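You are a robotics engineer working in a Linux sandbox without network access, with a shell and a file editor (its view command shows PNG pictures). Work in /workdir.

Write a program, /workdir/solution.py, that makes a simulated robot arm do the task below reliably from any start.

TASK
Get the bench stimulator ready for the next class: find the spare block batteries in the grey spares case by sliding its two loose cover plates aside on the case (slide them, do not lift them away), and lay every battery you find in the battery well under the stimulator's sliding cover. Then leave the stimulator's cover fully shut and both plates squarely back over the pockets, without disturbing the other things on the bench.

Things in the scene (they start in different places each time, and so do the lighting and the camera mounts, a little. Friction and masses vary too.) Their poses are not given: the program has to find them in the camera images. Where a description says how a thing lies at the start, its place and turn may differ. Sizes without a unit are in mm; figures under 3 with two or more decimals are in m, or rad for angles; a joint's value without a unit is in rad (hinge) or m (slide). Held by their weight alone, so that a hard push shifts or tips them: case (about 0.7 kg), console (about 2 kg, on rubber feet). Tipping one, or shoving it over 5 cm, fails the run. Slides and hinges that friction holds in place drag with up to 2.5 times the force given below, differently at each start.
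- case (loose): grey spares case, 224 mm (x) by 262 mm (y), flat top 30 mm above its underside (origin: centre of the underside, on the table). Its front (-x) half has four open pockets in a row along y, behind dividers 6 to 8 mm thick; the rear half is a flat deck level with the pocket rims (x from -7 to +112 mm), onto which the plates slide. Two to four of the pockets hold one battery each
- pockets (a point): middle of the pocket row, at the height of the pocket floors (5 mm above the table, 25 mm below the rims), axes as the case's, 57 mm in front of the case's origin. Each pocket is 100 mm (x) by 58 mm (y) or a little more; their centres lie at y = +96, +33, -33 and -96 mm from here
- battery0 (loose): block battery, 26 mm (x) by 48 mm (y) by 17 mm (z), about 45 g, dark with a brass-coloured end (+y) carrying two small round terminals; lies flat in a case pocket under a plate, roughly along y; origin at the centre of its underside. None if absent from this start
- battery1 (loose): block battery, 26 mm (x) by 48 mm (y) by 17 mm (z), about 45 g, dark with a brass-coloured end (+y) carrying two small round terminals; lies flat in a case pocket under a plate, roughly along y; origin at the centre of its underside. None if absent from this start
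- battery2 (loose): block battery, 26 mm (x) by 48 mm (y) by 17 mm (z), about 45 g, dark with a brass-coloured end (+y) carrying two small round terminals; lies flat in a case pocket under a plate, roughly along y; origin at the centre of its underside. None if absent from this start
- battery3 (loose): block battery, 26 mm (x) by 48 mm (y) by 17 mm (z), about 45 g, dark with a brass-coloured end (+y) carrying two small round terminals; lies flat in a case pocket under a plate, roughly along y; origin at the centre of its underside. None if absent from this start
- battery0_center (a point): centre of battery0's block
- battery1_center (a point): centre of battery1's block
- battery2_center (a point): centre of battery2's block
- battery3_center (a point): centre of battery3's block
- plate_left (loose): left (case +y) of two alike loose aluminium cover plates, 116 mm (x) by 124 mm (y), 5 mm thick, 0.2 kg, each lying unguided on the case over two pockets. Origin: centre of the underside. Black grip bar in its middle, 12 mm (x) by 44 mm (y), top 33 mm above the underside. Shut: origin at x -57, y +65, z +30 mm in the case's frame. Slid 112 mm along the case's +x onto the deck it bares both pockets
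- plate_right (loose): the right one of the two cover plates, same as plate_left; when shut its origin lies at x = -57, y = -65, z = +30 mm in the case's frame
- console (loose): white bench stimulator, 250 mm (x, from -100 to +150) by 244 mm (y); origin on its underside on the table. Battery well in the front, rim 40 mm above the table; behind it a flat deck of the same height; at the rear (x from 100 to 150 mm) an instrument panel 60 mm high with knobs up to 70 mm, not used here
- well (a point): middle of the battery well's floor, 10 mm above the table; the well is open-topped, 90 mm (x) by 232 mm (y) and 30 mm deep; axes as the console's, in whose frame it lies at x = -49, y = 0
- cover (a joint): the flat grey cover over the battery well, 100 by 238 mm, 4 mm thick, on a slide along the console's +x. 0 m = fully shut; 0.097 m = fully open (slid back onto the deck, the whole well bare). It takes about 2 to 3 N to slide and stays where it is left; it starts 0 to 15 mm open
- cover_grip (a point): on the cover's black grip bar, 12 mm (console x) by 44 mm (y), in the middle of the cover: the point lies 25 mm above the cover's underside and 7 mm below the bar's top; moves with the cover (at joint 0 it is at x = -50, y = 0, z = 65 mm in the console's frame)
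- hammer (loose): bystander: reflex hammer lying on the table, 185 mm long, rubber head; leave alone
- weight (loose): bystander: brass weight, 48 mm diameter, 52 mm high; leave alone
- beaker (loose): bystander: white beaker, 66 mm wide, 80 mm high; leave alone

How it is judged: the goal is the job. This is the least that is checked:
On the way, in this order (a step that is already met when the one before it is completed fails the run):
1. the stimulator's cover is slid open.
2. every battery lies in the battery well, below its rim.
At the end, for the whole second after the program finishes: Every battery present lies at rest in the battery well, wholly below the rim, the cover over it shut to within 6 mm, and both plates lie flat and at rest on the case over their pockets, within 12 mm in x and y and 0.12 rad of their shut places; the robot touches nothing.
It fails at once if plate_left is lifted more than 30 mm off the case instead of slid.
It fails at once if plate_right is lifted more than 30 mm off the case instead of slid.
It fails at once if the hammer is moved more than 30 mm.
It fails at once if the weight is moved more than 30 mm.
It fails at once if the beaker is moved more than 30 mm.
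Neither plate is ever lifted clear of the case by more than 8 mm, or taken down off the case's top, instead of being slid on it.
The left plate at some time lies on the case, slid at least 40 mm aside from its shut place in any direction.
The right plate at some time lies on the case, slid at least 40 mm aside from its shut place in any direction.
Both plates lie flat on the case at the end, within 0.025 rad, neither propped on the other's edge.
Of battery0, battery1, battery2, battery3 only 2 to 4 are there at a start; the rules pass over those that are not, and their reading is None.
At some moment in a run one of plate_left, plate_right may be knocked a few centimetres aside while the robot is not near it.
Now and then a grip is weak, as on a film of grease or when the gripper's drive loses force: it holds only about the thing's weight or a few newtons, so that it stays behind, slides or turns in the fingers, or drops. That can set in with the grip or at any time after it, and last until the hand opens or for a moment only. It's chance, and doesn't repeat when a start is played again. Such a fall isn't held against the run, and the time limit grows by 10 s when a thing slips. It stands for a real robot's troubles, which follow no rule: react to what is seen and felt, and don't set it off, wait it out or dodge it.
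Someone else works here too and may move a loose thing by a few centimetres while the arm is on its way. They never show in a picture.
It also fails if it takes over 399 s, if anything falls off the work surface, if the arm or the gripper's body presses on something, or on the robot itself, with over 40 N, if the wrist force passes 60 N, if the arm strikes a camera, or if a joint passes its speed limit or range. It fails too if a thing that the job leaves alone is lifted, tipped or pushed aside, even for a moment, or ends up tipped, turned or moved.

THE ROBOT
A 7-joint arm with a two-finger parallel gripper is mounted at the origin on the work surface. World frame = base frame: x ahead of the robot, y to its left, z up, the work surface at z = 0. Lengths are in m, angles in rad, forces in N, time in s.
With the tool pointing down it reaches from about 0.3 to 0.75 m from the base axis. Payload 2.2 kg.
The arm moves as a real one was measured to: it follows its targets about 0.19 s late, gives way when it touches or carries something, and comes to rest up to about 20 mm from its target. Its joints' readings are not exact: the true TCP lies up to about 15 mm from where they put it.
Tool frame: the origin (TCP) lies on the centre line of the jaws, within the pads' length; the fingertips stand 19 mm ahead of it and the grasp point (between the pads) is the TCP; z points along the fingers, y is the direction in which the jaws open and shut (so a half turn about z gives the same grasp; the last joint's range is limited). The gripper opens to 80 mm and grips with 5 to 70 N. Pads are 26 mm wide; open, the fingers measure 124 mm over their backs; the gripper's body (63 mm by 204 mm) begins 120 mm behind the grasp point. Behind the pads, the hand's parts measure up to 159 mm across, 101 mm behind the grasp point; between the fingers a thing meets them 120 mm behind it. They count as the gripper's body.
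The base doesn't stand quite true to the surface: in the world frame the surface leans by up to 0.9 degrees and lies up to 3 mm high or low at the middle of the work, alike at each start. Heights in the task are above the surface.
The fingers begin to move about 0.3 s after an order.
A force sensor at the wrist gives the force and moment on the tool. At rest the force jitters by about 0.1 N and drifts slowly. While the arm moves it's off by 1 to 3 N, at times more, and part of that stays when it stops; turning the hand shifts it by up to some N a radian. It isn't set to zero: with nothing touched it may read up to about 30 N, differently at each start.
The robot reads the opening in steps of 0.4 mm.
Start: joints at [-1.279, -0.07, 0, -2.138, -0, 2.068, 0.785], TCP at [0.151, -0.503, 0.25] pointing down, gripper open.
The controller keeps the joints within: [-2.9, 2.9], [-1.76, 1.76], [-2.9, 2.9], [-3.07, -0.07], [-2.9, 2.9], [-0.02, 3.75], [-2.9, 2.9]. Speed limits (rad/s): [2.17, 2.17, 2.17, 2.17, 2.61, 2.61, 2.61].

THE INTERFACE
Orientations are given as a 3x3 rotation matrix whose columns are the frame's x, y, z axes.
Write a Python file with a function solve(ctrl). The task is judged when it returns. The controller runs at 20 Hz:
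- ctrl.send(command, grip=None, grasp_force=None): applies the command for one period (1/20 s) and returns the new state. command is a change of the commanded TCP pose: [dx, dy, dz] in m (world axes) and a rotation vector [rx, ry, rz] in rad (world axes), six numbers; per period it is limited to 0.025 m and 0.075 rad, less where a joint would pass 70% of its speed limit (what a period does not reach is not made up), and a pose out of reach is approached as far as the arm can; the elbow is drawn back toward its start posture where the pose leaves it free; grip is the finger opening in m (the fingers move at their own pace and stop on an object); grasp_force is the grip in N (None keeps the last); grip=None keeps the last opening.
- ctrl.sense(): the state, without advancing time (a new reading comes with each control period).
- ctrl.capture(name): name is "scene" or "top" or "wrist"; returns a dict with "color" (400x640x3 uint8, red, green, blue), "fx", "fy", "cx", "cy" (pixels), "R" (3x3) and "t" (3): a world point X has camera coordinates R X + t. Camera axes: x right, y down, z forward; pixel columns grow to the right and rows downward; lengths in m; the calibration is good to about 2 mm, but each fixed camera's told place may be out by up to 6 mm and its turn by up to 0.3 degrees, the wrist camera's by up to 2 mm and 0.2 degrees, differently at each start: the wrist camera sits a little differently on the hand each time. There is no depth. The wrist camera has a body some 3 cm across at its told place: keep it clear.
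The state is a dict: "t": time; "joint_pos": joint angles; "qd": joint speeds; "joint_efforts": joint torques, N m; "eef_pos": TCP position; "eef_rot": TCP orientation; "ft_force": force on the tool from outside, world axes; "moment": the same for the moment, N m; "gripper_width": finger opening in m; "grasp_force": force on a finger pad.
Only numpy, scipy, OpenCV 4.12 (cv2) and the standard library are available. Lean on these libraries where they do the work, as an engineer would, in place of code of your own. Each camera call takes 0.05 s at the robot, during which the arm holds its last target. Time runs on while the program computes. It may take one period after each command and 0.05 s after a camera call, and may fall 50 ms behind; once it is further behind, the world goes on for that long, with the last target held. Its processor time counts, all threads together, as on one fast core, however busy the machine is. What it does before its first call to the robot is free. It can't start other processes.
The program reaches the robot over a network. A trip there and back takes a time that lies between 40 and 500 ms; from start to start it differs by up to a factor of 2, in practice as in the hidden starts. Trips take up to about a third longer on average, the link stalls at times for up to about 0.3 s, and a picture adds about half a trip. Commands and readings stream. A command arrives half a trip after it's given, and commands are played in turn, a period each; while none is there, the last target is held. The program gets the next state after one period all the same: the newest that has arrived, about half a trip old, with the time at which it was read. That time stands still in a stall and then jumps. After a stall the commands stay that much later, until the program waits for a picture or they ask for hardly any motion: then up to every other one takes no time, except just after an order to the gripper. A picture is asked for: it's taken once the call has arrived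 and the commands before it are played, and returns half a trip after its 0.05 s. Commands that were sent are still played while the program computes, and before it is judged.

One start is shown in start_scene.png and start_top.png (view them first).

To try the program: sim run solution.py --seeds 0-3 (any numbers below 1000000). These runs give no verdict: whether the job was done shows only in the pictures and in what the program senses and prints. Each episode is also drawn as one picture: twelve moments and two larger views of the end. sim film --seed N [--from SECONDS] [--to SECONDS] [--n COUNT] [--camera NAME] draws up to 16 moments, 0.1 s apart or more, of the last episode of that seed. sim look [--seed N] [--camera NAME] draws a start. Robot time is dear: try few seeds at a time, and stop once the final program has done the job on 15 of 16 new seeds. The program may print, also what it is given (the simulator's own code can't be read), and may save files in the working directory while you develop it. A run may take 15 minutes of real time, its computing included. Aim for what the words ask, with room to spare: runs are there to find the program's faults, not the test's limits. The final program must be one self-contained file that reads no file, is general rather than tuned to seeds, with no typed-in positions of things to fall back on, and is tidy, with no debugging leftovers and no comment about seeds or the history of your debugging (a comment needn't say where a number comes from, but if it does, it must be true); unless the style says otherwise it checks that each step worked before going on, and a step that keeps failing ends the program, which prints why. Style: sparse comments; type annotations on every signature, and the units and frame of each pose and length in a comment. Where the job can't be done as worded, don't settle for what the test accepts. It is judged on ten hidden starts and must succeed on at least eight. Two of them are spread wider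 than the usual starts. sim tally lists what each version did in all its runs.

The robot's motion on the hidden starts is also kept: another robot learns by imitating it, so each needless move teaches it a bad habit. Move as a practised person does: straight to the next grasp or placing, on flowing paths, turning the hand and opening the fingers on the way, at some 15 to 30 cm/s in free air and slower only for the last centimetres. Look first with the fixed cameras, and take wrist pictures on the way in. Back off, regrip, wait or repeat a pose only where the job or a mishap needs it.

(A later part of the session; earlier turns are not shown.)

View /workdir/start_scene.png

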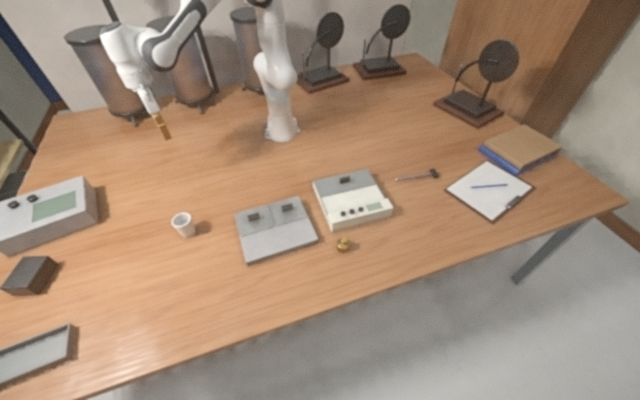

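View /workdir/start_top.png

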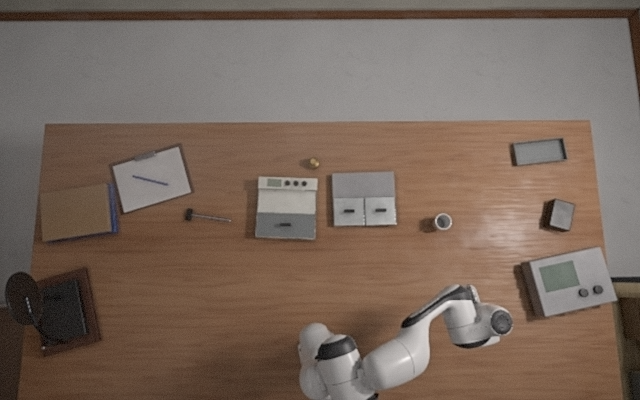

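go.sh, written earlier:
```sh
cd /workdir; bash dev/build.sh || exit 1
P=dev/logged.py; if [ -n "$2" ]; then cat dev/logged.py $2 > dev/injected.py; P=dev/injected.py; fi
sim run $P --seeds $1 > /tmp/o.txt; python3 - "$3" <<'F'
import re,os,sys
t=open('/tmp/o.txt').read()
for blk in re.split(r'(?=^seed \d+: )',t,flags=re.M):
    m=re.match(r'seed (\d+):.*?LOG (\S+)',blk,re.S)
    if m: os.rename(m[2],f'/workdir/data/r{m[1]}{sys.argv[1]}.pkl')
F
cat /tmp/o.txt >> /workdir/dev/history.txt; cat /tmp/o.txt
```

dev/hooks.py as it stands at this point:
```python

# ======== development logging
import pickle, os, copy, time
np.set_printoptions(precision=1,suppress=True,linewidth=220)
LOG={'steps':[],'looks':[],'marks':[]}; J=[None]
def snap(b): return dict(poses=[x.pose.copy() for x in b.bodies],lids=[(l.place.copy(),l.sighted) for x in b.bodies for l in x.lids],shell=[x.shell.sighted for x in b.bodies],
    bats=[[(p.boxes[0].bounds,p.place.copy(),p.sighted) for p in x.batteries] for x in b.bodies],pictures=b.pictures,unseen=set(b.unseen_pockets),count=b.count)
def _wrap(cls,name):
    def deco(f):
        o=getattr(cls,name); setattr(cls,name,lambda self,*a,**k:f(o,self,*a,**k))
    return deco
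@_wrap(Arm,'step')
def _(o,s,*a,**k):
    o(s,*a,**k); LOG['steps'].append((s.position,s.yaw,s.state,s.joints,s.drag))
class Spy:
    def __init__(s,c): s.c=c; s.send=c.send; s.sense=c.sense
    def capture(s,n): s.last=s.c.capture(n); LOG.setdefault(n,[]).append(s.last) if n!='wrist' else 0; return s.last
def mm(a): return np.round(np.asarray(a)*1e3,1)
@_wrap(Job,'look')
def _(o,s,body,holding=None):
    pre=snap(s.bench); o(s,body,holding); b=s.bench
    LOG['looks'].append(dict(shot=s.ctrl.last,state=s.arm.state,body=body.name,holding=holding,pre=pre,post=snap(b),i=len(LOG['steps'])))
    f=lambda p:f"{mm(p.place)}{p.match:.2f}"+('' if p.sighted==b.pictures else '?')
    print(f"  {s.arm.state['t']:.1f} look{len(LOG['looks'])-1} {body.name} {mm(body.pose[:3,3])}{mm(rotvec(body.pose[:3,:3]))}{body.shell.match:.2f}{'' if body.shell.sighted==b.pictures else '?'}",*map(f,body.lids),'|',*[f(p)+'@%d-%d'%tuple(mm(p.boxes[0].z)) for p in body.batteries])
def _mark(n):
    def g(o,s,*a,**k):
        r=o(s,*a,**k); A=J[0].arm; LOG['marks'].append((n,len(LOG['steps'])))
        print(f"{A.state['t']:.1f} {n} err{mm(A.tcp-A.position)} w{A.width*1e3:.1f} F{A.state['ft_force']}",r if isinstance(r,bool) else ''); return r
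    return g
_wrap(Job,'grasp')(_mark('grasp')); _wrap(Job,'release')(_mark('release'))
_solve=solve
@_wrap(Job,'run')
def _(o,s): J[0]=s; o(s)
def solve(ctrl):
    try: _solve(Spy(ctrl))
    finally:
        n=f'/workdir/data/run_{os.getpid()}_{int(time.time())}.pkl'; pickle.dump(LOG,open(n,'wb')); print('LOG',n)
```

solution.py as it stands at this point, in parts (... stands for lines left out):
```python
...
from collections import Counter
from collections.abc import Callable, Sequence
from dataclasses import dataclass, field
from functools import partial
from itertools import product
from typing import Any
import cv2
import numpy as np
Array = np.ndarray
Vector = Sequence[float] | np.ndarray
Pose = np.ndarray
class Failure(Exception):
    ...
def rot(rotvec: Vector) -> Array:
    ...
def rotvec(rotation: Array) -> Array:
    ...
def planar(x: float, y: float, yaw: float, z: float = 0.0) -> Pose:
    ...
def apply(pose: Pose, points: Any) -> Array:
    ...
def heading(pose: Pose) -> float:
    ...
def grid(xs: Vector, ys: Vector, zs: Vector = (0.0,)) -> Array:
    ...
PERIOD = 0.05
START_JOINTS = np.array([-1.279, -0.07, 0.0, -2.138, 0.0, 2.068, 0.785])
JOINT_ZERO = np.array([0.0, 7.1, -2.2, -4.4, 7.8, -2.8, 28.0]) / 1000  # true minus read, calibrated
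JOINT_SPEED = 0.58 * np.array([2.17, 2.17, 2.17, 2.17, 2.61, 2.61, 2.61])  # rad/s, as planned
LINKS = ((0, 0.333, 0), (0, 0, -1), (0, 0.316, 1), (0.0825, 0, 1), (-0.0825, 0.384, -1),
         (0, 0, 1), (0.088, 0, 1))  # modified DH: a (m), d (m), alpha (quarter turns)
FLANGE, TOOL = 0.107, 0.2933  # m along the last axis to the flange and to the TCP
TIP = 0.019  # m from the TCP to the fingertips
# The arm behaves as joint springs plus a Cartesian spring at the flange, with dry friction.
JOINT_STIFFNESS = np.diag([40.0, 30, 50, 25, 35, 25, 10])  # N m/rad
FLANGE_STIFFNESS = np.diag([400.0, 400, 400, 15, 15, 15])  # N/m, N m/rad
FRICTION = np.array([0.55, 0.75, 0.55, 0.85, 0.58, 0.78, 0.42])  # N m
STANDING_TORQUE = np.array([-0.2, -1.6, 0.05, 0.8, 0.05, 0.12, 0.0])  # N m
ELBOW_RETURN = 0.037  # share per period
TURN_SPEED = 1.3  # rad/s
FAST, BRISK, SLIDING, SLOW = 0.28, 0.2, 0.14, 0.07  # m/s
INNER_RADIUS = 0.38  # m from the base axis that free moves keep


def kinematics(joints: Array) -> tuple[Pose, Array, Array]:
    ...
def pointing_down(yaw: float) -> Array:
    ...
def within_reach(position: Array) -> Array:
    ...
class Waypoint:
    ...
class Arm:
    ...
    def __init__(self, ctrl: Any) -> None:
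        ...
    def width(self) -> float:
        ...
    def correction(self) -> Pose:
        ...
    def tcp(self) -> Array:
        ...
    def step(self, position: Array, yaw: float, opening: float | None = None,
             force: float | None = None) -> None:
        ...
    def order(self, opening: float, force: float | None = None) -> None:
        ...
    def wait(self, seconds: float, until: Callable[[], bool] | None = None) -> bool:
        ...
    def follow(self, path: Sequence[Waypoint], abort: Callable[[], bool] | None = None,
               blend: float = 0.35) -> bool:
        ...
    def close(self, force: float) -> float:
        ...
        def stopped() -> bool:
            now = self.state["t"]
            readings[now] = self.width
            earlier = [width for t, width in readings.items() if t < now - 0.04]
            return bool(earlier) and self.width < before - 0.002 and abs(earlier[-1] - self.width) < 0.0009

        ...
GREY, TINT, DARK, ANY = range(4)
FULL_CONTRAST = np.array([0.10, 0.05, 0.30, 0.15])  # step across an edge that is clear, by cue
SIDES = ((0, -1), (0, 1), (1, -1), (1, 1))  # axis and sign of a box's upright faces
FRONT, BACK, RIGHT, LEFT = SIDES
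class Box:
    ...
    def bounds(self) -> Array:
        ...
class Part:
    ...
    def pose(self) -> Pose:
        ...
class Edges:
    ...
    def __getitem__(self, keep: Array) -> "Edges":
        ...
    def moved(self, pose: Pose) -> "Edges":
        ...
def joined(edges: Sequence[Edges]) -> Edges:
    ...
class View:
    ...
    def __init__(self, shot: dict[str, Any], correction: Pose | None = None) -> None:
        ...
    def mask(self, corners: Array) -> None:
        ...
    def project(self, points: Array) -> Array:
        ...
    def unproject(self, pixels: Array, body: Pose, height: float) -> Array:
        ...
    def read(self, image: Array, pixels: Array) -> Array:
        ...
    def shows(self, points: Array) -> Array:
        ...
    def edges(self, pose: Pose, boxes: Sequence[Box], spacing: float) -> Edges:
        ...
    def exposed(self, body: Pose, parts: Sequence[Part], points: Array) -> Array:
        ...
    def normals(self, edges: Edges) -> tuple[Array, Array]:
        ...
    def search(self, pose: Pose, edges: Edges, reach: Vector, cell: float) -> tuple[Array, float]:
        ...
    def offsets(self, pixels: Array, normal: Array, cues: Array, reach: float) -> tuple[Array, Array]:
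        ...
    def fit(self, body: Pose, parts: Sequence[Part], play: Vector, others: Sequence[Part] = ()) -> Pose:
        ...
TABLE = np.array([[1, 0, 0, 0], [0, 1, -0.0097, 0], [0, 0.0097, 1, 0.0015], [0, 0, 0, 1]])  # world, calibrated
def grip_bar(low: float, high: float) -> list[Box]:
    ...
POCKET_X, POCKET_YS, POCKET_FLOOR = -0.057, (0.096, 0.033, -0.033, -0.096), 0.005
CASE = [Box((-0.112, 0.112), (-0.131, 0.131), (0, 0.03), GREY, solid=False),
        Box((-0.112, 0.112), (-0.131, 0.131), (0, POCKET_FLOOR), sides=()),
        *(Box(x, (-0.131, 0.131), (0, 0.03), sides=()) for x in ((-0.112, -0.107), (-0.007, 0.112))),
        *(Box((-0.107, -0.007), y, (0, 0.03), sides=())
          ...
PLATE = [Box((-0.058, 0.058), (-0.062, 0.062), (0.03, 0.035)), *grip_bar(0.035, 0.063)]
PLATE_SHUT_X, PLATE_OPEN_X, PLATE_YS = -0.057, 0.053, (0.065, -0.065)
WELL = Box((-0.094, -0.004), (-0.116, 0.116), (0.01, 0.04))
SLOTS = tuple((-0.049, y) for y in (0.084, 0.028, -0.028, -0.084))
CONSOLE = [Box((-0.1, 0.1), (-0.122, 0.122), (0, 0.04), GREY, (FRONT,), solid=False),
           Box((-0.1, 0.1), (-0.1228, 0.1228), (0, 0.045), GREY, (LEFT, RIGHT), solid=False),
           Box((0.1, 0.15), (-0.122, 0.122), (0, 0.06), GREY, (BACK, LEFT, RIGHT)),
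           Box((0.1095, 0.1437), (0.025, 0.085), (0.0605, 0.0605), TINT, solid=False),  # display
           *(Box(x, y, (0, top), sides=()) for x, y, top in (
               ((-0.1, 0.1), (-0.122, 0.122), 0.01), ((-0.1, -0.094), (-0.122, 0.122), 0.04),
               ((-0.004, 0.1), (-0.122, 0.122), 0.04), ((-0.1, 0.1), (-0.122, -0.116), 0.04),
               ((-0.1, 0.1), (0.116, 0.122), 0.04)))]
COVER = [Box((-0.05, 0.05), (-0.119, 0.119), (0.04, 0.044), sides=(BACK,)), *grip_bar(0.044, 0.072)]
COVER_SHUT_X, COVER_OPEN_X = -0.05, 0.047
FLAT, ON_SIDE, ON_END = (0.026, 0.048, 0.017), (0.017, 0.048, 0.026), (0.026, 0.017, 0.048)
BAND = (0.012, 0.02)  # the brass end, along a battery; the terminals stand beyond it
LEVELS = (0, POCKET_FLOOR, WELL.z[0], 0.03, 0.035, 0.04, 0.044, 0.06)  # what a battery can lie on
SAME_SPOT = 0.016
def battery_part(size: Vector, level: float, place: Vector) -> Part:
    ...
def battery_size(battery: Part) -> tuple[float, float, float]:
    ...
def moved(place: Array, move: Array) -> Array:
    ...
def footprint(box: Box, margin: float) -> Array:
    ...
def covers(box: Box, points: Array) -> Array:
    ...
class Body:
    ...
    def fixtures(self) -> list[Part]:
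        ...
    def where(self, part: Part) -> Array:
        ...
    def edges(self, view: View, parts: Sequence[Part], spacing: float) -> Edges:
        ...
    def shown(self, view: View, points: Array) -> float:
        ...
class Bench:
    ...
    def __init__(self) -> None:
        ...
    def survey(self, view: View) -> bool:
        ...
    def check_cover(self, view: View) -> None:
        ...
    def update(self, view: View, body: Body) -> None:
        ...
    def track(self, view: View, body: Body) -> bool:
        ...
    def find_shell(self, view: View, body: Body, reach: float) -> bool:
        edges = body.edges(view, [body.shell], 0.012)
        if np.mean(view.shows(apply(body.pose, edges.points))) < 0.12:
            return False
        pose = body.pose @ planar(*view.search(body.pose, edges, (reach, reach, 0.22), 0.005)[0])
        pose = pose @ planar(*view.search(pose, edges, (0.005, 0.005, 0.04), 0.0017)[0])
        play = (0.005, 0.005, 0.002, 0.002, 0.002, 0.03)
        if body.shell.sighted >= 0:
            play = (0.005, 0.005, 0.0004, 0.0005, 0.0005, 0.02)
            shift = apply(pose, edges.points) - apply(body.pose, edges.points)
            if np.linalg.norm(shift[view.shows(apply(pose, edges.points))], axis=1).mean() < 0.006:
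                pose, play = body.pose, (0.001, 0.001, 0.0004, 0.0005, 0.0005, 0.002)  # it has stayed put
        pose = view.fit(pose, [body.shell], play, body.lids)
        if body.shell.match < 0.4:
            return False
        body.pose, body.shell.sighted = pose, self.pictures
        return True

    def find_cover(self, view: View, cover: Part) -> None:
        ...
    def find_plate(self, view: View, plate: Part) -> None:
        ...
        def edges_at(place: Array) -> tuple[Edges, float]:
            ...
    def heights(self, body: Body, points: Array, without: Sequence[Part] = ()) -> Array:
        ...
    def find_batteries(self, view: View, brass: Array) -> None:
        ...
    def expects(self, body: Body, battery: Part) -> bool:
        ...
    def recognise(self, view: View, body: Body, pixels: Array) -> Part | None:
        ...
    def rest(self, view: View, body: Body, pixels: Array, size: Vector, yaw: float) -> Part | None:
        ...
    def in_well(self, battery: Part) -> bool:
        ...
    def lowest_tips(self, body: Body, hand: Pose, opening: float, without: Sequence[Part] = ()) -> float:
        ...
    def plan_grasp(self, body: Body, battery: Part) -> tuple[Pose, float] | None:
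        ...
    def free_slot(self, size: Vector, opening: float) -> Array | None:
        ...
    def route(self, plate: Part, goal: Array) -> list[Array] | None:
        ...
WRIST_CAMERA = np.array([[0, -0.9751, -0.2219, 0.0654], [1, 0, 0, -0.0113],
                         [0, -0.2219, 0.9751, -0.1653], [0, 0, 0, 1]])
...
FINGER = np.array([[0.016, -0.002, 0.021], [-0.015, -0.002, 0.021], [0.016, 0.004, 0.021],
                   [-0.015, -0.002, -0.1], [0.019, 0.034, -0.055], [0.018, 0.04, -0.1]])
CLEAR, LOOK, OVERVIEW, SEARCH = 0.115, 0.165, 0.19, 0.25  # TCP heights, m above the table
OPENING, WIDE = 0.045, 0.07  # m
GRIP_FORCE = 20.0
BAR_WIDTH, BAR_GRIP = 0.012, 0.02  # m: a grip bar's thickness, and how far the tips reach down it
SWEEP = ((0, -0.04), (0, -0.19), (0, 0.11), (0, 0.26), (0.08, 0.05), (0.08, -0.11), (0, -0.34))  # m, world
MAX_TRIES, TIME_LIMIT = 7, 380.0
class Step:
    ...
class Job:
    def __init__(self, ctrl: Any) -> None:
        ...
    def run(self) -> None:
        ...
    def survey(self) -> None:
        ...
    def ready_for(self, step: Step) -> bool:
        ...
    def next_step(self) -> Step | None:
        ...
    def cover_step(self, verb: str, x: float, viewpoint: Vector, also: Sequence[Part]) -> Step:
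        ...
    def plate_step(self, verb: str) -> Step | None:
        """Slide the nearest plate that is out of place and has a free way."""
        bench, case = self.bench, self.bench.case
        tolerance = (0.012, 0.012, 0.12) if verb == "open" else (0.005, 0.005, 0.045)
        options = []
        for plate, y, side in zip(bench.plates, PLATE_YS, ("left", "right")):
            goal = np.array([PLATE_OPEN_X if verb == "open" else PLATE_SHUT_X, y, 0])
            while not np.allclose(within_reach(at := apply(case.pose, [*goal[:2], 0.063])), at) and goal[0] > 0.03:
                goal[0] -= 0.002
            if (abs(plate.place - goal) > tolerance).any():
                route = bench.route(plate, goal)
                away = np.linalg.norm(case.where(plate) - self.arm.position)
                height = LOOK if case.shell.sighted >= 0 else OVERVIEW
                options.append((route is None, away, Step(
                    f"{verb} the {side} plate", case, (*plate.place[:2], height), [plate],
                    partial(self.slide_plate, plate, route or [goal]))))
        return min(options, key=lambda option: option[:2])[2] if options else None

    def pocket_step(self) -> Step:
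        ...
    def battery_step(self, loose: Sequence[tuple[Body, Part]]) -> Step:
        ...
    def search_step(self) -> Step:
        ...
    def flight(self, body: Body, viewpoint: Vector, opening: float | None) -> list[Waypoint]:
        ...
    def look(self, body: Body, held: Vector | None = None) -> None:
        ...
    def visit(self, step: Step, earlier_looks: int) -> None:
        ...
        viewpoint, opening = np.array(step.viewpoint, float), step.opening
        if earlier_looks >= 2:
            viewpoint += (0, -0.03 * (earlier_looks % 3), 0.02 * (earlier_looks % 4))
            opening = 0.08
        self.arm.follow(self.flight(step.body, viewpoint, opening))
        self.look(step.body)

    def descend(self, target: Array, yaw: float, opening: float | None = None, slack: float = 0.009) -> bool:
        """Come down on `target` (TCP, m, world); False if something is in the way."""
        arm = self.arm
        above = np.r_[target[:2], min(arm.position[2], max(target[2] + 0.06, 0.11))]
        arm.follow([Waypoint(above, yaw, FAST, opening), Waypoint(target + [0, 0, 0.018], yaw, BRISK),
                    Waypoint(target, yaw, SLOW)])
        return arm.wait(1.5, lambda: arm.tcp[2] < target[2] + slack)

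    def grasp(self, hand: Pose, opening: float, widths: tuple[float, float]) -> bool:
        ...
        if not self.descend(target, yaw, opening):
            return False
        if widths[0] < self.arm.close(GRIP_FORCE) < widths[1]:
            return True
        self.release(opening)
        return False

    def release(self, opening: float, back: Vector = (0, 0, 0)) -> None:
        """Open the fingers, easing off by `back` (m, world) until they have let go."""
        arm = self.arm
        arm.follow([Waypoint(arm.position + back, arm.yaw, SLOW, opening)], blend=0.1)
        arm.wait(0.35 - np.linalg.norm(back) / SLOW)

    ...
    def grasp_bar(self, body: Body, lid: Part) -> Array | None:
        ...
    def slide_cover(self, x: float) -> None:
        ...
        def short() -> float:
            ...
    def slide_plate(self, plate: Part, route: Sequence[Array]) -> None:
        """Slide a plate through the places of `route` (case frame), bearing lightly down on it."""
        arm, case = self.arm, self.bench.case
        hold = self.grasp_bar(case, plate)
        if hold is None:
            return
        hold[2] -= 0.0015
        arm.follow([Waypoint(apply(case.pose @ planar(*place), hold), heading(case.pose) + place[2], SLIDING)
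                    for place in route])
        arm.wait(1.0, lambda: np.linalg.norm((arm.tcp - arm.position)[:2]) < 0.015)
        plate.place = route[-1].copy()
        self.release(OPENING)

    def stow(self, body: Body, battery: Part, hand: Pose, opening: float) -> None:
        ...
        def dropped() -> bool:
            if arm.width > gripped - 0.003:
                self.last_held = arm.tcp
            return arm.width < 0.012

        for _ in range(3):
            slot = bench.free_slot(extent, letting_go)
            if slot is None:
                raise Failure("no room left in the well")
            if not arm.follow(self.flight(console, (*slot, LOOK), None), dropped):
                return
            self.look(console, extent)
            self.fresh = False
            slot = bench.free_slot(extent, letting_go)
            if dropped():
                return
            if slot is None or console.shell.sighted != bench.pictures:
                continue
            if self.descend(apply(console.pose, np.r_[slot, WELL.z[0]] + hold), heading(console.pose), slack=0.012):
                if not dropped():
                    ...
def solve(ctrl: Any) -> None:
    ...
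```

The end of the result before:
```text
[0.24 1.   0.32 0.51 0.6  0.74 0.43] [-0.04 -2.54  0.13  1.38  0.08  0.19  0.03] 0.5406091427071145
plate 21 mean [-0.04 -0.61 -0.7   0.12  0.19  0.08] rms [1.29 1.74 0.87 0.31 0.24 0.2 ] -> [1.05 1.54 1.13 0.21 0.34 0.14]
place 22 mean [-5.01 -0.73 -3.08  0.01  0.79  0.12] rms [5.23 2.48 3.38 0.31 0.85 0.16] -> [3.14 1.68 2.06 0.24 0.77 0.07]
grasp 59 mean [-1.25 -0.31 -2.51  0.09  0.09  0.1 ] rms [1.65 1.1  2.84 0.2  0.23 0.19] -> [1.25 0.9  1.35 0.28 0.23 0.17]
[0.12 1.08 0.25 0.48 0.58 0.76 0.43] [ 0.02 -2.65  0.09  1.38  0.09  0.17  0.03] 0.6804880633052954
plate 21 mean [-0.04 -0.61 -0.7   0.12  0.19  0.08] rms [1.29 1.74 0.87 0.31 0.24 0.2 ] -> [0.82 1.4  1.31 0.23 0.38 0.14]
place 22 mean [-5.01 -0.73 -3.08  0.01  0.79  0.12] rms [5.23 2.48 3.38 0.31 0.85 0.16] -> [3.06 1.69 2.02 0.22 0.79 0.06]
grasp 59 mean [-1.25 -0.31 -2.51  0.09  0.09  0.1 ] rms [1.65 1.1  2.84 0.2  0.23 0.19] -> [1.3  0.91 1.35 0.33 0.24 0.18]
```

```bash
cd /workdir; export OMP_NUM_THREADS=1; python3 - <<'E'
exec(open('dev/ed.py').read())
sub(A,"[0.55, 0.75, 0.55, 0.85, 0.58, 0.78, 0.42]","[0.3, 0.8, 0.35, 0.55, 0.6, 0.75, 0.43]")
sub(A,"[-0.2, -1.6, 0.05, 0.8, 0.05, 0.12, 0.0]","[-0.05, -2.3, 0.1, 1.35, 0.08, 0.18, 0.03]")
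sub(A,"            return bool(earlier) and self.width < before - 0.002 and abs(earlier[-1] - self.width) < 0.0009\n",
"            still = bool(earlier) and abs(earlier[-1] - self.width) < 0.0009\n            return self.width < before - 0.002 and (still or self.state[\"grasp_force\"] > force / 2)\n")
sub(B,"0.0004, 0.0005, 0.0005, 0.02)","0.0003, 0.0005, 0.0005, 0.02)")
sub(B,"0.0004, 0.0005, 0.0005, 0.002)","0.0003, 0.0005, 0.0005, 0.002)")
between(J,"    def descend(","    def release(",'''    def descend(self, target: Array, yaw: float, opening: float | None = None) -> None:
        """Come down on `target` (TCP, m, world), upright for the last centimetres."""
        above = np.r_[target[:2], min(self.arm.position[2], max(target[2] + 0.06, 0.11))]
        self.arm.follow([Waypoint(above, yaw, FAST, opening), Waypoint(target + [0, 0, 0.02], yaw, BRISK),
                         Waypoint(target, yaw, SLOW)])

    def grasp(self, hand: Pose, opening: float, widths: tuple[float, float]) -> bool:
        """Grip with the fingertips at `hand` (world; jaws along its x), expecting a width (m) in a range."""
        arm, target = self.arm, apply(hand, [0, 0, TIP])
        easiest = np.arctan2(target[1], target[0]) - 0.3  # keeps the last joint off its limits
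        self.descend(target, easiest + (heading(hand) - easiest + np.pi / 2) % np.pi - np.pi / 2, opening)
        if widths[0] < arm.close(GRIP_FORCE) < widths[1] and arm.tcp[2] < target[2] + 0.009:
            return True
        self.release(opening)
        return False

''')
sub(J,'''        hold[2] -= 0.0015
''','''        hold[2] -= 0.003
''')
sub(J,'''        arm.wait(1.0, lambda: np.linalg.norm((arm.tcp - arm.position)[:2]) < 0.015)
''','''        arm.wait(0.1)
''')
sub(J,'''            if self.descend(apply(console.pose, np.r_[slot, WELL.z[0]] + hold), heading(console.pose), slack=0.012):
''','''            self.descend(apply(console.pose, np.r_[slot, WELL.z[0]] + hold), heading(console.pose))
            if arm.wait(1.5, lambda: arm.tcp[2] < arm.position[2] + 0.014):  # past the rim and the others
''')
sub(J,"(0.005, 0.005, 0.045)","(0.006, 0.006, 0.05)")
sub('dev/hooks.py',"body.batteries])","body.batteries],'LOST' if b.lost_plates else '')")
E
bash dev/go.sh 8,10,11,12 | sed 's/\]\[ *[0-9.]* *-*[0-9]\.[0-9]* */][/'
```

```text
seed 8: ran (76.18 s, 0.6 s of it while the program computed)
  peaks (forces smoothed over 0.04 s; joint_speed as a share of its limit): {'wrist_N': 9.16, 'joint_speed': 0.42}; upsets: ['console was moved 16 mm at 3.2 s', 'plate_right knocked at 19.3 s']
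  printed:
      3.4 look0 console [ 467.3 -158.3    0.3][-38.3]1.00 [-42.1   0.    0. ]0.84 | 
    5.4 grasp err[ 0.3 -0.8  1.7] w11.0 F[1.6 1.4 6.4] True
    7.1 release err[-4.2 -0.1  0. ] w10.3 F[-3.7  1.8  9.5] 
      9.1 look1 case [500.3 219.    3.6][82.6]0.98 [-57.  65.   0.]0.00? [-58.4 -63.7  -5.7]0.98 | 
    11.3 grasp err[ 0.6 -0.7  1.6] w10.3 F[ 0.2  1.3 10. ] True
    12.9 release err[-1.5 -0.9  3.3] w10.3 F[0.5 1.2 8.9] 
      14.6 look2 case [500.  219.9   3.6][82.6]1.00 [-56.7  64.2 -10.2]0.95 [ 53. -65.   0.]0.98? | [ -60.1  -95.9 -112.5]0.79@5-22 
    16.5 grasp err[0.8 0.2 0.8] w10.3 F[0.4 1.2 8.4] True
    18.1 release err[0.2 0.1 3.3] w10.3 F[-0.   1.   8.8] 
      19.6 look3 case [499.  219.6   3.6][82.9]1.00 [53.5 77.3 18.7]0.96 [ 53. -65.   0.]0.98? | [ -58.5  -96.5 -178.7]0.86@5-22 [-54.9  95.4 169.4]0.96@5-22 [ -63.8   32.7 -190.6]0.96@5-22 [-63.  -34.8  36.5]0.96@5-22 LOST
      21.1 look4 case [499.9 218.8   3.6][83. ]0.96 [53.5 77.3 18.7]0.96? [ 59.5 -43.1  30.1]0.96 | [-54.9  95.4 169.4]0.96?@5-22 [ -62.7   33.8 -205.2]0.96@5-22 [-62.3 -33.4  45.2]1.00@5-22 [ -57.   -95.4 -163.6]0.92@5-22 
    23.4 grasp err[-1.4 -0.1  1.7] w24.1 F[0.4 1.2 8.6] True
      25.2 look5 console [ 467.9 -156.9    0.3][-38.5]0.83 [47.  0.  0.]0.84? | 
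    26.8 release err[-2.3  1.1  3.6] w24.1 F[0.4 1.4 7.6] 
      29.0 look6 case [499.3 218.9   3.6][82.9]1.00 [53.4 82.7 32.2]0.96 [ 58.8 -41.2  28.5]0.96 | [-54.9  95.4 169.4]0.96?@5-22 [ -63.6   34.5 -196.8]0.96@5-22 [-63.  -32.5  45.8]0.96@5-22 
    30.8 grasp err[-1.1 -0.9  1.5] w24.1 F[0.5 1.4 7.9] True
      33.0 look7 console [ 468.  -158.4    0.3][-39.2]0.90 [47.  0.  0.]0.84? | [-51.3  87.2 -12. ]0.92@10-27 
    34.7 release err[-2.5  1.2  1.2] w24.1 F[0.4 1.4 7.8] 
      37.1 look8 case [499.1 219.8   3.6][82.7]0.80 [53.8 81.6 24.3]0.95 [ 58.8 -41.2  28.5]0.96? | [-54.8  96.1 175.1]0.96@5-22 [ -63.6   33.6 -200. ]1.00@5-22 
    39.0 grasp err[-0.6 -0.9  1.3] w24.1 F[0.2 1.  9.2] True
      41.1 look9 case [498.8 220.2   3.6][82.7]1.00 [53.8 81.4 22.3]0.95 [ 58.8 -41.2  28.5]0.96? | [-54.7  95.5 168.4]0.96@5-22 [ -64.8   33.4 -188.7]1.00@5-22 
    43.0 grasp err[-0.4  0.1  1.1] w23.7 F[0.7 1.4 8.4] True
      45.9 look10 console [ 467.8 -158.9    0.3][-39.5]1.00 [47.2  0.   0. ]0.78 | [-51.3  87.2   1.5]0.92@10-27 [-51.5  29.1  -4.3]1.00@10-27 
    47.6 release err[-3.1  1.9  0.6] w23.7 F[0.6 1.4 7.7] 
      50.2 look11 case [498.9 220.7   3.7][82.6]0.72 [53.8 80.7 23.9]0.93 [ 58.8 -41.2  28.5]0.96? | [ -64.8   33.5 -201.4]1.00@5-22 
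    52.1 grasp err[-0.8 -1.   1.2] w24.4 F[0.7 1.3 8.6] True
      54.9 look12 console [ 468.  -159.3    0.3][-39.6]1.00 [37.1  0.   0. ]0.26 | [-51.3  87.2   1.5]0.92?@10-27 [-51.5  28.5   5.1]0.96@10-27 [-52.1 -26.7  -0.4]1.00@10-27 
    56.6 release err[-2.6  1.8  1. ] w23.7 F[0.4 1.1 7.8] 
      58.0 look13 console [ 467.9 -158.9    0.4][-39.5]1.00 [47.2  0.   0. ]0.80 | [-51.3  87.2   1.5]0.92?@10-27 [-51.5  28.5   5.1]0.96?@10-27 [-52.4 -26.3  -1.6]0.92@10-27 [-56.8 -83.3  -1.9]1.00@10-27 
    60.3 grasp err[-0.1  2.3  0.1] w10.3 F[0.8 2.1 7.8] True
    62.1 release err[ 2.8  0.2 -0.1] w10.3 F[6.2 0.5 2.5] 
      64.3 look14 case [499.4 220.1   3.7][82.4]1.00 [53.8 80.7 23.9]0.93? [ 59.1 -42.6  30.5]0.90 | 
    66.2 grasp err[1.3 0.1 1.1] w10.3 F[0.7 0.9 8.9] True
    67.9 release err[2.8 0.7 2.8] w10.3 F[0.6 1.3 7.7] 
      69.6 look15 case [499.3 220.9   3.7][82.2]1.00 [53.9 80.6 23.3]0.88 [-57. -65.   0.]0.90? | 
    71.4 grasp err[ 1.2  0.9 -0.5] w11.0 F[2.  1.4 7.9] True
    73.1 release err[2.8 2.7 2.4] w11.0 F[0.5 1.8 8.1] 
      74.4 look16 case [500.6 220.    3.8][82.2]0.86 [-55.5  67.2   0.5]0.96 [-56.1 -66.    0.9]0.94 | 
    Done: the batteries are in the well, the cover and both plates are shut.
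    LOG /workdir/data/run_28570_1799221513.pkl
seed 10: ran (68.58 s, 0.41 s of it while the program computed)
  peaks (forces smoothed over 0.04 s; joint_speed as a share of its limit): {'wrist_N': 7.55, 'joint_speed': 0.63}; upsets: ['plate_left knocked at 24.0 s']
  printed:
      3.5 look0 console [ 557.1 -251.4   -1.9][100.3]1.00 [-42.6   0.    0. ]0.85 | 
    5.5 grasp err[ 1.1 -0.7  0.2] w11.0 F[ 3.3 15.2  7.8] True
    7.5 release err[-2.5 -0.3  0.3] w10.6 F[-1.3 16.7 10.7] 
      10.1 look1 case [637.4 184.1   3.1][-106.9]1.00 [-52.1  59.8  -8.9]0.88 [-53.5 -64.   -7.6]0.89 | 
    12.0 grasp err[1.5 0.1 0.4] w10.3 F[ 3.5 16.5 10.5] True
    13.7 release err[-1.3  0.   5.7] w10.3 F[ 2.1 16.4 12.3] 
      15.4 look2 case [638.  184.4   3.1][-107.2]1.00 [-52.2  66.1   3.6]0.95 [ 53. -65.   0.]0.89? | [-53.1 -95.8 154.3]0.95@5-22 
    17.3 grasp err[ 1.5  1.  -0.5] w10.6 F[ 2.8 16.5  9.8] True
    18.9 release err[-0.6 -0.5  3.3] w10.3 F[ 2.4 16.2 11.1] 
      20.4 look3 case [637.9 183.9   3.1][-107.4]1.00 [51.  65.   3.1]0.96 [ 53. -65.   0.]0.89? | [-52.6 -95.5 166.5]1.00@5-22 [-49.9  33.6   6. ]0.92@5-22 [-60.1 -33.2 -60.7]0.96@5-22 
    22.6 grasp err[ 1.5 -1.   0.5] w23.7 F[ 3.5 16.3  9.8] True
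      25.2 look4 console [ 558.1 -250.7   -1.9][100. ]0.91 [47.  0.  0.]0.85? | 
    26.8 release err[-2.1  0.5  1. ] w23.7 F[ 3.4 16.5  9.7] 
      29.1 look5 case [637.4 184.3   3.1][-107.4]0.90 [51.  65.   3.1]0.96? [ 49.2 -65.2   0.4]0.78 | [-60.5 -33.4 -63.3]1.00@5-22 [-53.4 -95.7 143.5]0.96@5-22 
    31.0 grasp err[-0.5  0.1  0.5] w23.7 F[ 3.6 16.6 10.1] True
      33.5 look6 console [ 558.4 -251.3   -1.9][100. ]1.00 [48.8  0.   0. ]0.85 | [-52.2  86.4  -1.8]0.96@10-27 
    35.1 release err[-1.6  0.3  1.2] w23.7 F[ 3.4 16.5 10.3] 
      37.6 look7 case [637.2 184.3   3. ][-107.5]1.00 [93.4 59.9 14.3]0.90 [ 49.4 -64.9   1.1]0.92 | [-60.3 -33.5 -71. ]0.96@5-22 
    39.7 grasp err[ 0.  -0.   0.4] w23.7 F[ 2.9 16.5 10. ] True
      41.7 look8 case [637.  184.5   3. ][-107.5]0.96 [93.7 59.5  9.2]0.88 [ 50.  -65.   -1.4]0.89 | [-62.3 -33.4 -70.5]1.00@5-22 
    44.0 grasp err[0.5 0.5 0.6] w23.7 F[ 3.5 16.4  9.9] True
      46.7 look9 console [ 558.5 -251.4   -1.9][100.3]1.00 [48.8  0.   0. ]0.70 | [-52.3  85.9   0.4]1.00@10-27 [-51.7  28.4  10.1]1.00@10-27 
    48.4 release err[-1.6  0.3  1.2] w23.7 F[ 3.3 16.4  9.8] 
      49.8 look10 console [ 557.8 -251.5   -2. ][100.5]1.00 [48.9  0.   0. ]0.74 | [-52.3  85.9   0.4]1.00?@10-27 [-51.6  28.2  -0.1]1.00@10-27 [-51.3 -26.8  17. ]1.00@10-27 
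    52.0 grasp err[-2.   2.6 -1.1] w10.6 F[ 3.5 17.  10. ] True
    53.8 release err[ 5.8  0.1 -0.3] w10.6 F[ 9.6 18.   7. ] 
      56.3 look11 case [637.8 184.6   3. ][-107.4]1.00 [93.7 59.5  9.2]0.88? [ 50.  -65.3   3.7]0.83 | 
    58.1 grasp err[ 1.9  0.4 -1.1] w10.6 F[ 3.2 16.2 10.4] True
    59.8 release err[5.4 2.  2.7] w10.6 F[ 3.9 16.6 10. ] 
      61.6 look12 case [637.9 185.5   3.1][-107.3]1.00 [ 94.4  62.1 -34.3]0.90 [-57. -65.   0.]0.83? | 
    63.5 grasp err[ 2.9  1.4 -1.1] w10.6 F[ 3.4 16.5  9.4] True
    65.5 release err[5.5 4.  2.4] w10.6 F[ 3.9 16.8 10.4] 
      66.8 look13 case [638.  185.2   3.1][-107.3]0.79 [-53.8  69.7   5.8]0.96 [-53.8 -62.4   2.1]0.95 | 
    Done: the batteries are in the well, the cover and both plates are shut.
    LOG /workdir/data/run_28574_1799221482.pkl
seed 11: ran (60.15 s, 0.43 s of it while the program computed)
  peaks (forces smoothed over 0.04 s; joint_speed as a share of its limit): {'wrist_N': 7.76, 'joint_speed': 0.46}; upsets: ['plate_right knocked at 25.3 s']
  printed:
      3.5 look0 console [ 420.9 -269.3   -1.4][-104.5]0.96 [-39.1   0.    0. ]0.87 | 
    5.8 grasp err[-0.9 -0.7  1. ] w10.3 F[-8.4  5.8 -4.4] True
    7.8 release err[-5.3 -0.2  0.3] w10.3 F[-13.3   5.3  -4.8] 
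      10.4 look1 case [540.5 166.8   3.3][-144.9]1.00 [-57.  65.   0.]0.00? [-57.3 -65.4   9.1]0.86 | 
    12.6 grasp err[ 0.5 -0.6  2. ] w11.0 F[-5.8  5.2 -5.3] True
    14.2 release err[-1.1 -1.3  3.1] w10.3 F[-7.5  5.  -4.6] 
      16.0 look2 case [540.3 167.6   3.3][-144.7]1.00 [-55.7  64.7   6.8]0.81 [ 53. -65.   0.]0.86? | [-54.8 -34.2 144.8]0.88@5-22 [ -65.   -95.7 -134.7]0.95@5-22 
    18.1 grasp err[1.  0.2 0.5] w10.3 F[-7.3  4.8 -5.5] True
    19.7 release err[-2.4 -1.3  3.2] w10.3 F[-7.5  4.5 -4.5] 
      21.4 look3 case [539.4 166.1   3.3][-144.4]0.73 [53.5 64.2 -2.9]0.90 [ 52.9 -67.8 -15.3]0.86 | [-55.3 -34.3 138.3]0.88@5-22 [ -64.4  -95.9 -138.8]0.90@5-22 
    23.7 grasp err[-0.7 -1.4  1.2] w23.7 F[-7.5  5.1 -5.6] True
      26.2 look4 console [ 421.7 -269.2   -1.4][-105. ]0.90 [47.  0.  0.]0.87? | 
    28.0 release err[-2.8  2.1  1.5] w23.7 F[-7.5  5.  -6. ] 
      30.3 look5 case [540.4 166.7   3.3][-144.4]0.97 [53.5 64.2 -2.9]0.90? [ 52.9 -67.8 -15.3]0.86? | [ -64.7  -95.1 -221.6]1.00@5-22 LOST
      31.6 look6 case [541.1 165.9   3.3][-144.3]0.98 [53.5 64.2 -2.9]0.90? [ 97.7 -54.9  30.3]0.86 | [ -64.2  -94.8 -182.4]0.92@5-22 
    34.1 grasp err[-1.3 -0.8  1.5] w23.7 F[-7.5  4.7 -5.5] True
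      36.6 look7 console [ 421.7 -270.6   -1.4][-105.7]0.81 [47.2  0.   0. ]0.88 | [-50.7  88.1  -6.3]1.00@10-27 
    38.4 release err[-2.4  1.9  1. ] w23.7 F[-7.5  5.1 -5.8] 
      39.9 look8 console [ 422.3 -271.1   -1.3][-106.2]0.82 [46.7  0.   0. ]0.76 | [-50.9  87.7 -16.5]1.00@10-27 [-50.4  28.8   3. ]1.00@10-27 
    42.1 grasp err[-1.6  1.5  0.4] w10.6 F[-9.7  3.  -7.2] True
    44.1 release err[ 1.3  0.4 -0.2] w10.3 F[ -2.3   4.7 -10.2] 
      46.9 look9 case [541.7 166.6   3.2][-144.4]0.85 [53.5 64.2 -2.9]0.90? [ 95.5 -53.5  27.9]0.78 | 
    48.9 grasp err[ 2.   0.3 -0.5] w10.3 F[-8.   5.  -4.1] True
    50.8 release err[6.3 2.1 2.8] w10.3 F[-8.4  5.  -6.6] 
      52.7 look10 case [541.8 167.9   3.3][-144.4]0.98 [53.9 68.2 22.5]0.74 [-57. -65.   0.]0.78? | 
    54.8 grasp err[1.8 1.  0.6] w10.3 F[-7.7  5.1 -5.9] True
    56.5 release err[12.5  4.9  2.8] w10.3 F[-7.9  5.4 -5.4] 
      58.1 look11 case [542.  166.5   3.2][-144.7]0.68 [-53.2  67.5   4.6]0.97 [-53.7 -67.    3.7]0.81 | 
    Done: the batteries are in the well, the cover and both plates are shut.
    LOG /workdir/data/run_28573_1799221467.pkl
seed 12: ran (38.97 s, 1.73 s of it while the program computed)
  peaks (forces smoothed over 0.04 s; joint_speed as a share of its limit): {'wrist_N': 6.22, 'joint_speed': 0.46}; upsets: ['plate_left knocked at 17.3 s']
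  printed:
      4.7 look0 console [583.5 348.8   5.7][-117. ]1.00 [-43.   0.   0.]0.00? | 
      5.6 look1 console [584.  349.1   5.8][-117.4]0.99 [-37.9   0.    0. ]0.89 | 
    7.6 grasp err[ 1.7  1.6 -1.5] w10.3 F[ 1.9 11.3 -1.6] True
    9.3 release err[-3.8  0.4  0.4] w10.6 F[-2.  12.2 -1.8] 
      12.1 look2 case [ 639.2 -237.7   -0.9][-100.1]1.00 [-54.4  63.3 -12. ]0.94 [-58.4 -66.5  -1.9]0.84 | 
    14.2 grasp err[ 1.2 -0.4  0.4] w10.3 F[ 3.2 12.6 -2.7] True
    15.8 release err[-1.4  1.3  3.3] w10.3 F[ 3.  12.7 -1.7] 
      17.6 look3 case [ 639.1 -238.3   -0.9][-100. ]0.54 [53. 65.  0.]0.94? [-58.6 -66.3  -1.9]0.98 | [ -49.1   34.3 -170.2]0.96@5-22 
    19.5 grasp err[ 0.4 -1.2 -0.5] w10.3 F[ 3.8 12.8 -3.1] True
    21.1 release err[-2.4  1.4  3.3] w10.3 F[ 3.1 12.8 -1.4] 
      22.8 look4 case [ 637.1 -238.2   -0.8][-99.7]0.65 [53. 65.  0.]0.94? [ 53. -65.   0.]0.98? | [ -48.1   33.5 -174.4]0.96@5-22 [-48.5  95.1  68.1]0.96@5-22 [-48.4 -33.1 -14. ]0.96@5-22 LOST
      24.0 look5 case [ 636.4 -237.3   -0.7][-99.5]0.66 [53. 65.  0.]0.94? [ 53. -65.   0.]0.98? | [-47.6  95.2  70.3]0.96@5-22 [ -47.    33.7 -147.4]1.00@5-22 [-47.3 -33.  -47.1]1.00@5-22 LOST
      25.3 look6 case [ 636.5 -237.    -0.7][-99.7]0.65 [53. 65.  0.]0.94? [ 54.4 -65.1  -4.7]0.85 | [-46.9  94.9  81.7]0.96@5-22 [ -46.5   33.  -172.6]0.92@5-22 [-46.7 -34.2 -56. ]1.00@5-22 [-60.6 -96.  135.5]1.00@5-22 LOST
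      26.5 look7 case [ 635.9 -237.5   -0.6][-99.8]0.73 [53. 65.  0.]0.94? [ 54.4 -65.1  -4.7]0.85? | [-60.6 -96.  135.5]1.00?@5-22 [-47.3  93.9  42.6]1.00@5-22 [ -47.    33.  -129.8]1.00@5-22 [-47.1 -34.  -19.5]0.83@5-22 LOST
      27.6 look8 case [ 636.4 -237.6   -0.6][-100.2]0.60 [53. 65.  0.]0.94? [ 54.3 -65.1  -3.6]0.80 | [-60.6 -96.  135.5]1.00?@5-22 [-46.8  94.2  57.3]0.92@5-22 [ -46.5   32.8 -129.4]0.96@5-22 [-46.6 -33.9 -65.9]0.96@5-22 LOST
      28.6 look9 case [ 636.6 -237.2   -0.6][-100.3]0.70 [53. 65.  0.]0.94? [ 54.3 -65.3  -4.7]0.84 | [-60.6 -96.  135.5]1.00?@5-22 [-47.   95.2  74.2]1.00@5-22 [ -46.6   33.  -166.1]0.96@5-22 [-46.6 -33.4 -42.3]0.88@5-22 LOST
      29.8 look10 case [ 635.9 -237.6   -0.5][-100.3]0.72 [53. 65.  0.]0.94? [ 53.5 -65.4  -1.7]0.84 | [-60.6 -96.  135.5]1.00?@5-22 [-47.5  94.2  75.5]0.96@5-22 [ -47.3   33.  -159.2]0.96@5-22 [-47.1 -33.6  -8.6]1.00@5-22 LOST
      30.8 look11 case [ 636.4 -237.5   -0.5][-100.6]0.65 [53. 65.  0.]0.94? [ 54.3 -64.9  -0.7]0.81 | [-46.8  94.   80.2]1.00@5-22 [ -46.5   33.3 -153.2]1.00@5-22 [-46.6 -34.1 -60. ]0.92@5-22 [-60.3 -96.2  83.7]0.96@5-22 LOST
      32.0 look12 case [ 636.4 -238.9   -0.4][-100.7]0.98 [53. 65.  0.]0.94? [ 54.4 -63.7  -2.4]0.87 | [-60.3 -96.2  83.7]0.96?@5-22 [-47.1  96.3  87.4]0.96@5-22 [ -46.6   34.7 -173.9]0.96@5-22 [-46.6 -32.3 -48.9]1.00@5-22 LOST
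      33.1 look13 case [ 636.2 -238.2   -0.3][-100.7]0.80 [53. 65.  0.]0.94? [ 53.8 -64.7   2.1]0.73 | [-60.3 -96.2  83.7]0.96?@5-22 [-47.2  94.9  76.2]0.96@5-22 [ -46.8   33.8 -125.1]1.00@5-22 [-46.9 -33.3 -21.4]1.00@5-22 LOST
      34.2 look14 case [ 636.6 -237.7   -0.3][-100.9]0.81 [53. 65.  0.]0.94? [ 53.8 -64.7   2.1]0.73? | [-60.3 -96.2  83.7]0.96?@5-22 [-47.   94.   50.9]0.96@5-22 [ -46.6   33.5 -170. ]1.00@5-22 [-46.5 -32.9 -67.2]0.96@5-22 LOST
      35.2 look15 case [ 636.6 -237.5   -0.2][-101.1]0.81 [53. 65.  0.]0.94? [ 54.2 -64.8  -4.4]0.81 | [-47.2  95.   52. ]1.00@5-22 [ -46.8   33.1 -173.6]0.96@5-22 [-46.7 -33.9 -49.4]0.88@5-22 [-60.7 -96.1 125.4]1.00@5-22 LOST
      36.3 look16 case [ 636.3 -237.8   -0.2][-101.2]0.70 [53. 65.  0.]0.94? [ 53.9 -65.3   0.3]0.80 | [-60.7 -96.1 125.4]1.00?@5-22 [-47.3  94.3  60.1]0.96@5-22 [ -46.9   33.1 -148.9]1.00@5-22 [-47.  -33.7  -8.4]0.94@5-22 LOST
      37.4 look17 case [ 636.5 -237.6   -0.1][-101.3]0.75 [53. 65.  0.]0.94? [ 54.2 -64.5  -5.6]0.74 | [-60.7 -96.1 125.4]1.00?@5-22 [-47.   94.5  75.9]0.96@5-22 [ -46.6   33.5 -154.6]0.96@5-22 [-46.6 -33.7   3.4]1.00@5-22 LOST
    Stopped: cannot see well enough to find a plate
    LOG /workdir/data/run_28575_1799221427.pkl
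seed 8 drawn, picture: /workdir/pics/film_39_8.png
seed 10 drawn, picture: /workdir/pics/film_39_10.png
seed 11 drawn, picture: /workdir/pics/film_39_11.png
seed 12 drawn, picture: /workdir/pics/film_39_12.png
4 run
```

```bash
cd /workdir && wc -l src/*.py && cat src/a_head.py src/b_arm.py
```

```bash
cd /workdir && cat src/c_vision.py
```

```bash
cd /workdir && cat src/d_bench.py
```

```bash
cd /workdir && cat src/e_job.py; cat dev/hooks.py dev/go.sh dev/rp.py dev/seq.py dev/inj_taper.py
```

```text
   49 src/a_head.py
  160 src/b_arm.py
  229 src/c_vision.py
  351 src/d_bench.py
  299 src/e_job.py
 1088 total
"""Move the spare batteries from the case into the stimulator's well and shut everything again.

Lengths are in m, angles in rad, forces in N, times in s. "World" is the robot's base frame.
A Pose is a 4x4 matrix. A place is (x, y, yaw) in the frame of the body (case or console)
that a part lies on; heights in those frames are above the table.
"""
from collections import Counter
from collections.abc import Callable, Sequence
from dataclasses import dataclass, field
from functools import partial
from itertools import product
from typing import Any

import cv2
import numpy as np

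Array = np.ndarray
Vector = Sequence[float] | np.ndarray
Pose = np.ndarray


class Failure(Exception):
    """The job cannot be completed."""


def rot(rotvec: Vector) -> Array:
    return cv2.Rodrigues(np.asarray(rotvec, float))[0]


def rotvec(rotation: Array) -> Array:
    return cv2.Rodrigues(np.ascontiguousarray(rotation))[0].ravel()


def planar(x: float, y: float, yaw: float, z: float = 0.0) -> Pose:
    c, s = np.cos(yaw), np.sin(yaw)
    return np.array([[c, -s, 0, x], [s, c, 0, y], [0, 0, 1, z], [0, 0, 0, 1.0]])


def apply(pose: Pose, points: Any) -> Array:
    return np.asarray(points) @ pose[:3, :3].T + pose[:3, 3]


def heading(pose: Pose) -> float:
    return float(np.arctan2(pose[1, 0], pose[0, 0]))


def grid(xs: Vector, ys: Vector, zs: Vector = (0.0,)) -> Array:
    return np.stack(np.meshgrid(xs, ys, zs, indexing="ij"), -1).reshape(-1, 3)


# ---------------------------------------------------------------- arm

PERIOD = 0.05
START_JOINTS = np.array([-1.279, -0.07, 0.0, -2.138, 0.0, 2.068, 0.785])
JOINT_ZERO = np.array([0.0, 7.1, -2.2, -4.4, 7.8, -2.8, 28.0]) / 1000  # true minus read, calibrated
JOINT_SPEED = 0.58 * np.array([2.17, 2.17, 2.17, 2.17, 2.61, 2.61, 2.61])  # rad/s, as planned
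LINKS = ((0, 0.333, 0), (0, 0, -1), (0, 0.316, 1), (0.0825, 0, 1), (-0.0825, 0.384, -1),
         (0, 0, 1), (0.088, 0, 1))  # modified DH: a (m), d (m), alpha (quarter turns)
FLANGE, TOOL = 0.107, 0.2933  # m along the last axis to the flange and to the TCP
TIP = 0.019  # m from the TCP to the fingertips
# The arm behaves as joint springs plus a Cartesian spring at the flange, with dry friction.
JOINT_STIFFNESS = np.diag([40.0, 30, 50, 25, 35, 25, 10])  # N m/rad
FLANGE_STIFFNESS = np.diag([400.0, 400, 400, 15, 15, 15])  # N/m, N m/rad
FRICTION = np.array([0.3, 0.8, 0.35, 0.55, 0.6, 0.75, 0.43])  # N m
STANDING_TORQUE = np.array([-0.05, -2.3, 0.1, 1.35, 0.08, 0.18, 0.03])  # N m
ELBOW_RETURN = 0.037  # share per period
TURN_SPEED = 1.3  # rad/s
FAST, BRISK, SLIDING, SLOW = 0.28, 0.2, 0.14, 0.07  # m/s
INNER_RADIUS = 0.38  # m from the base axis that free moves keep


def kinematics(joints: Array) -> tuple[Pose, Array, Array]:
    """The tool's pose (world) and the Jacobians at the TCP and at the flange."""
    frame = np.eye(4)
    axes, origins = np.empty((7, 3)), np.empty((7, 3))
    for i, ((a, d, twist), angle) in enumerate(zip(LINKS, joints)):
        ca, sa, c, s = 1 - abs(twist), twist, np.cos(angle), np.sin(angle)
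        frame = frame @ np.array([[c, -s, 0, a], [s * ca, c * ca, -sa, -d * sa],
                                  [s * sa, c * sa, ca, d * ca], [0, 0, 0, 1]])
        axes[i], origins[i] = frame[:3, 2], frame[:3, 3]
    at_tcp, at_flange = (np.vstack([np.cross(axes, point - origins).T, axes.T])
                         for point in apply(frame, [[0, 0, TOOL], [0, 0, FLANGE]]))
    return frame @ planar(0, 0, -np.pi / 4, TOOL), at_tcp, at_flange


def pointing_down(yaw: float) -> Array:
    """Tool rotation whose jaws open along the world heading `yaw` (rad)."""
    c, s = np.cos(yaw), np.sin(yaw)
    return np.array([[-s, c, 0], [c, s, 0], [0, 0, -1.0]])


def within_reach(position: Array) -> Array:
    """The TCP position (m, world), drawn toward the base if the elbow would stretch out."""
    limit = 0.088 + np.sqrt(0.699 ** 2 - (position[2] - 0.04) ** 2)
    share = min(1.0, limit / np.hypot(*position[:2]))
    return position * [share, share, 1]


@dataclass
class Waypoint:
    position: Array  # TCP, m, world
    yaw: float  # heading of the jaws' axis, rad, world
    speed: float  # m/s on the way there
    opening: float | None = None  # m, ordered on setting out for it


class Arm:
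    """Streams smooth paths, offsetting the target by what friction and sag would hold back."""

    def __init__(self, ctrl: Any) -> None:
        self.ctrl = ctrl
        self.state: dict[str, Any] = ctrl.sense()
        self.sent = kinematics(START_JOINTS)[0]  # the controller's target, world
        self.joints = START_JOINTS + JOINT_ZERO  # rad, as planned
        tool = kinematics(self.joints)[0]
        self.position = tool[:3, 3]  # planned TCP, m, world
        self.yaw = float(np.arctan2(tool[1, 1], tool[0, 1]))  # planned, rad, world
        self.drag = np.zeros(7)  # friction's direction at each joint, -1 to 1

    @property
    def width(self) -> float:
        return float(self.state["gripper_width"])

    @property
    def correction(self) -> Pose:
        """Takes a pose on the hand from where the joints' readings put it to where it is."""
        read = np.asarray(self.state["joint_pos"])
        return kinematics(read + JOINT_ZERO)[0] @ np.linalg.inv(kinematics(read)[0])

    @property
    def tcp(self) -> Array:
        """Measured TCP position (m, world)."""
        return kinematics(np.asarray(self.state["joint_pos"]) + JOINT_ZERO)[0][:3, 3]

    def step(self, position: Array, yaw: float, opening: float | None = None,
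             force: float | None = None) -> None:
        rotation = pointing_down(yaw)
        tool, jacobian, at_flange = kinematics(self.joints)
        inverse = np.linalg.pinv(jacobian)
        change = inverse @ np.r_[position - tool[:3, 3], rotvec(rotation @ tool[:3, :3].T)]
        change -= (np.eye(7) - inverse @ jacobian)[:, 2] * ELBOW_RETURN * self.joints[2]
        self.joints = self.joints + change
        self.drag = np.clip(self.drag + change / 0.004, -1, 1)
        stiffness = JOINT_STIFFNESS + at_flange.T @ FLANGE_STIFFNESS @ at_flange
        held_back = np.linalg.solve(stiffness, FRICTION * self.drag + STANDING_TORQUE)
        offset = jacobian @ (held_back - JOINT_ZERO)
        shift = position + offset[:3] - self.sent[:3, 3]
        turn = rotvec(rot(offset[3:]) @ rotation @ self.sent[:3, :3].T)
        # A command over a limit would be cut short unnoticed, so the rest waits for the next one.
        share = 1 / max(1.0, np.linalg.norm(shift) / 0.024, np.linalg.norm(turn) / 0.072,
                        *abs(inverse @ np.r_[shift, turn]) / (1.1 * JOINT_SPEED * PERIOD))
        self.sent[:3, 3] += share * shift
        self.sent[:3, :3] = rot(share * turn) @ self.sent[:3, :3]
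        self.position, self.yaw = position, yaw
        self.state = self.ctrl.send(share * np.r_[shift, turn], grip=opening, grasp_force=force)

    def order(self, opening: float, force: float | None = None) -> None:
        self.step(self.position, self.yaw, opening, force)

    def wait(self, seconds: float, until: Callable[[], bool] | None = None) -> bool:
        """Hold the pose; True if `until` came true in time."""
        for _ in range(round(seconds / PERIOD)):
            if until and until():
                return True
            self.step(self.position, self.yaw)
        return False

    def follow(self, path: Sequence[Waypoint], abort: Callable[[], bool] | None = None,
               blend: float = 0.35) -> bool:
        """Pass through the waypoints, rounding corners over `blend` s; False if aborted."""
        knots, times, orders = [np.r_[self.position, self.yaw]], [0.0], {}
        joints = self.joints
        for point in path:
            if point.opening is not None:
                orders[int(times[-1] / PERIOD)] = point.opening
            leg = np.r_[within_reach(point.position), point.yaw] - knots[-1]
            pieces = 1 + int(max(np.linalg.norm(leg[:3]) / 0.03, abs(leg[3]) / 0.3))
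            piece = leg / pieces
            for _ in range(pieces):
                change = np.linalg.pinv(kinematics(joints)[1]) @ np.r_[piece[:3], 0, 0, piece[3]]
                joints = joints + change
                knots.append(knots[-1] + piece)
                times.append(times[-1] + max(np.linalg.norm(piece[:3]) / point.speed, 1e-3,
                                             abs(piece[3]) / TURN_SPEED, *abs(change) / JOINT_SPEED))
        window = np.hanning(round(blend / PERIOD) + 2)[1:-1]
        clock = PERIOD * np.arange(2 - len(window), np.ceil(times[-1] / PERIOD) + len(window))
        samples = [np.convolve(np.interp(clock, times, column), window / window.sum(), "valid")
                   for column in np.transpose(knots)]
        for i, sample in enumerate(np.transpose(samples)):
            if abort and abort():
                return False
            self.step(sample[:3], sample[3], orders.get(i))
        return True

    def close(self, force: float) -> float:
        """Shut the fingers and return the opening (m) at which they stop."""
        before, readings = self.width, {}

        def stopped() -> bool:
            now = self.state["t"]
            readings[now] = self.width
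            earlier = [width for t, width in readings.items() if t < now - 0.04]
            still = bool(earlier) and abs(earlier[-1] - self.width) < 0.0009
            return self.width < before - 0.002 and (still or self.state["grasp_force"] > force / 2)

        self.order(0.0, force)
        self.wait(2.5, stopped)
        return self.width
```

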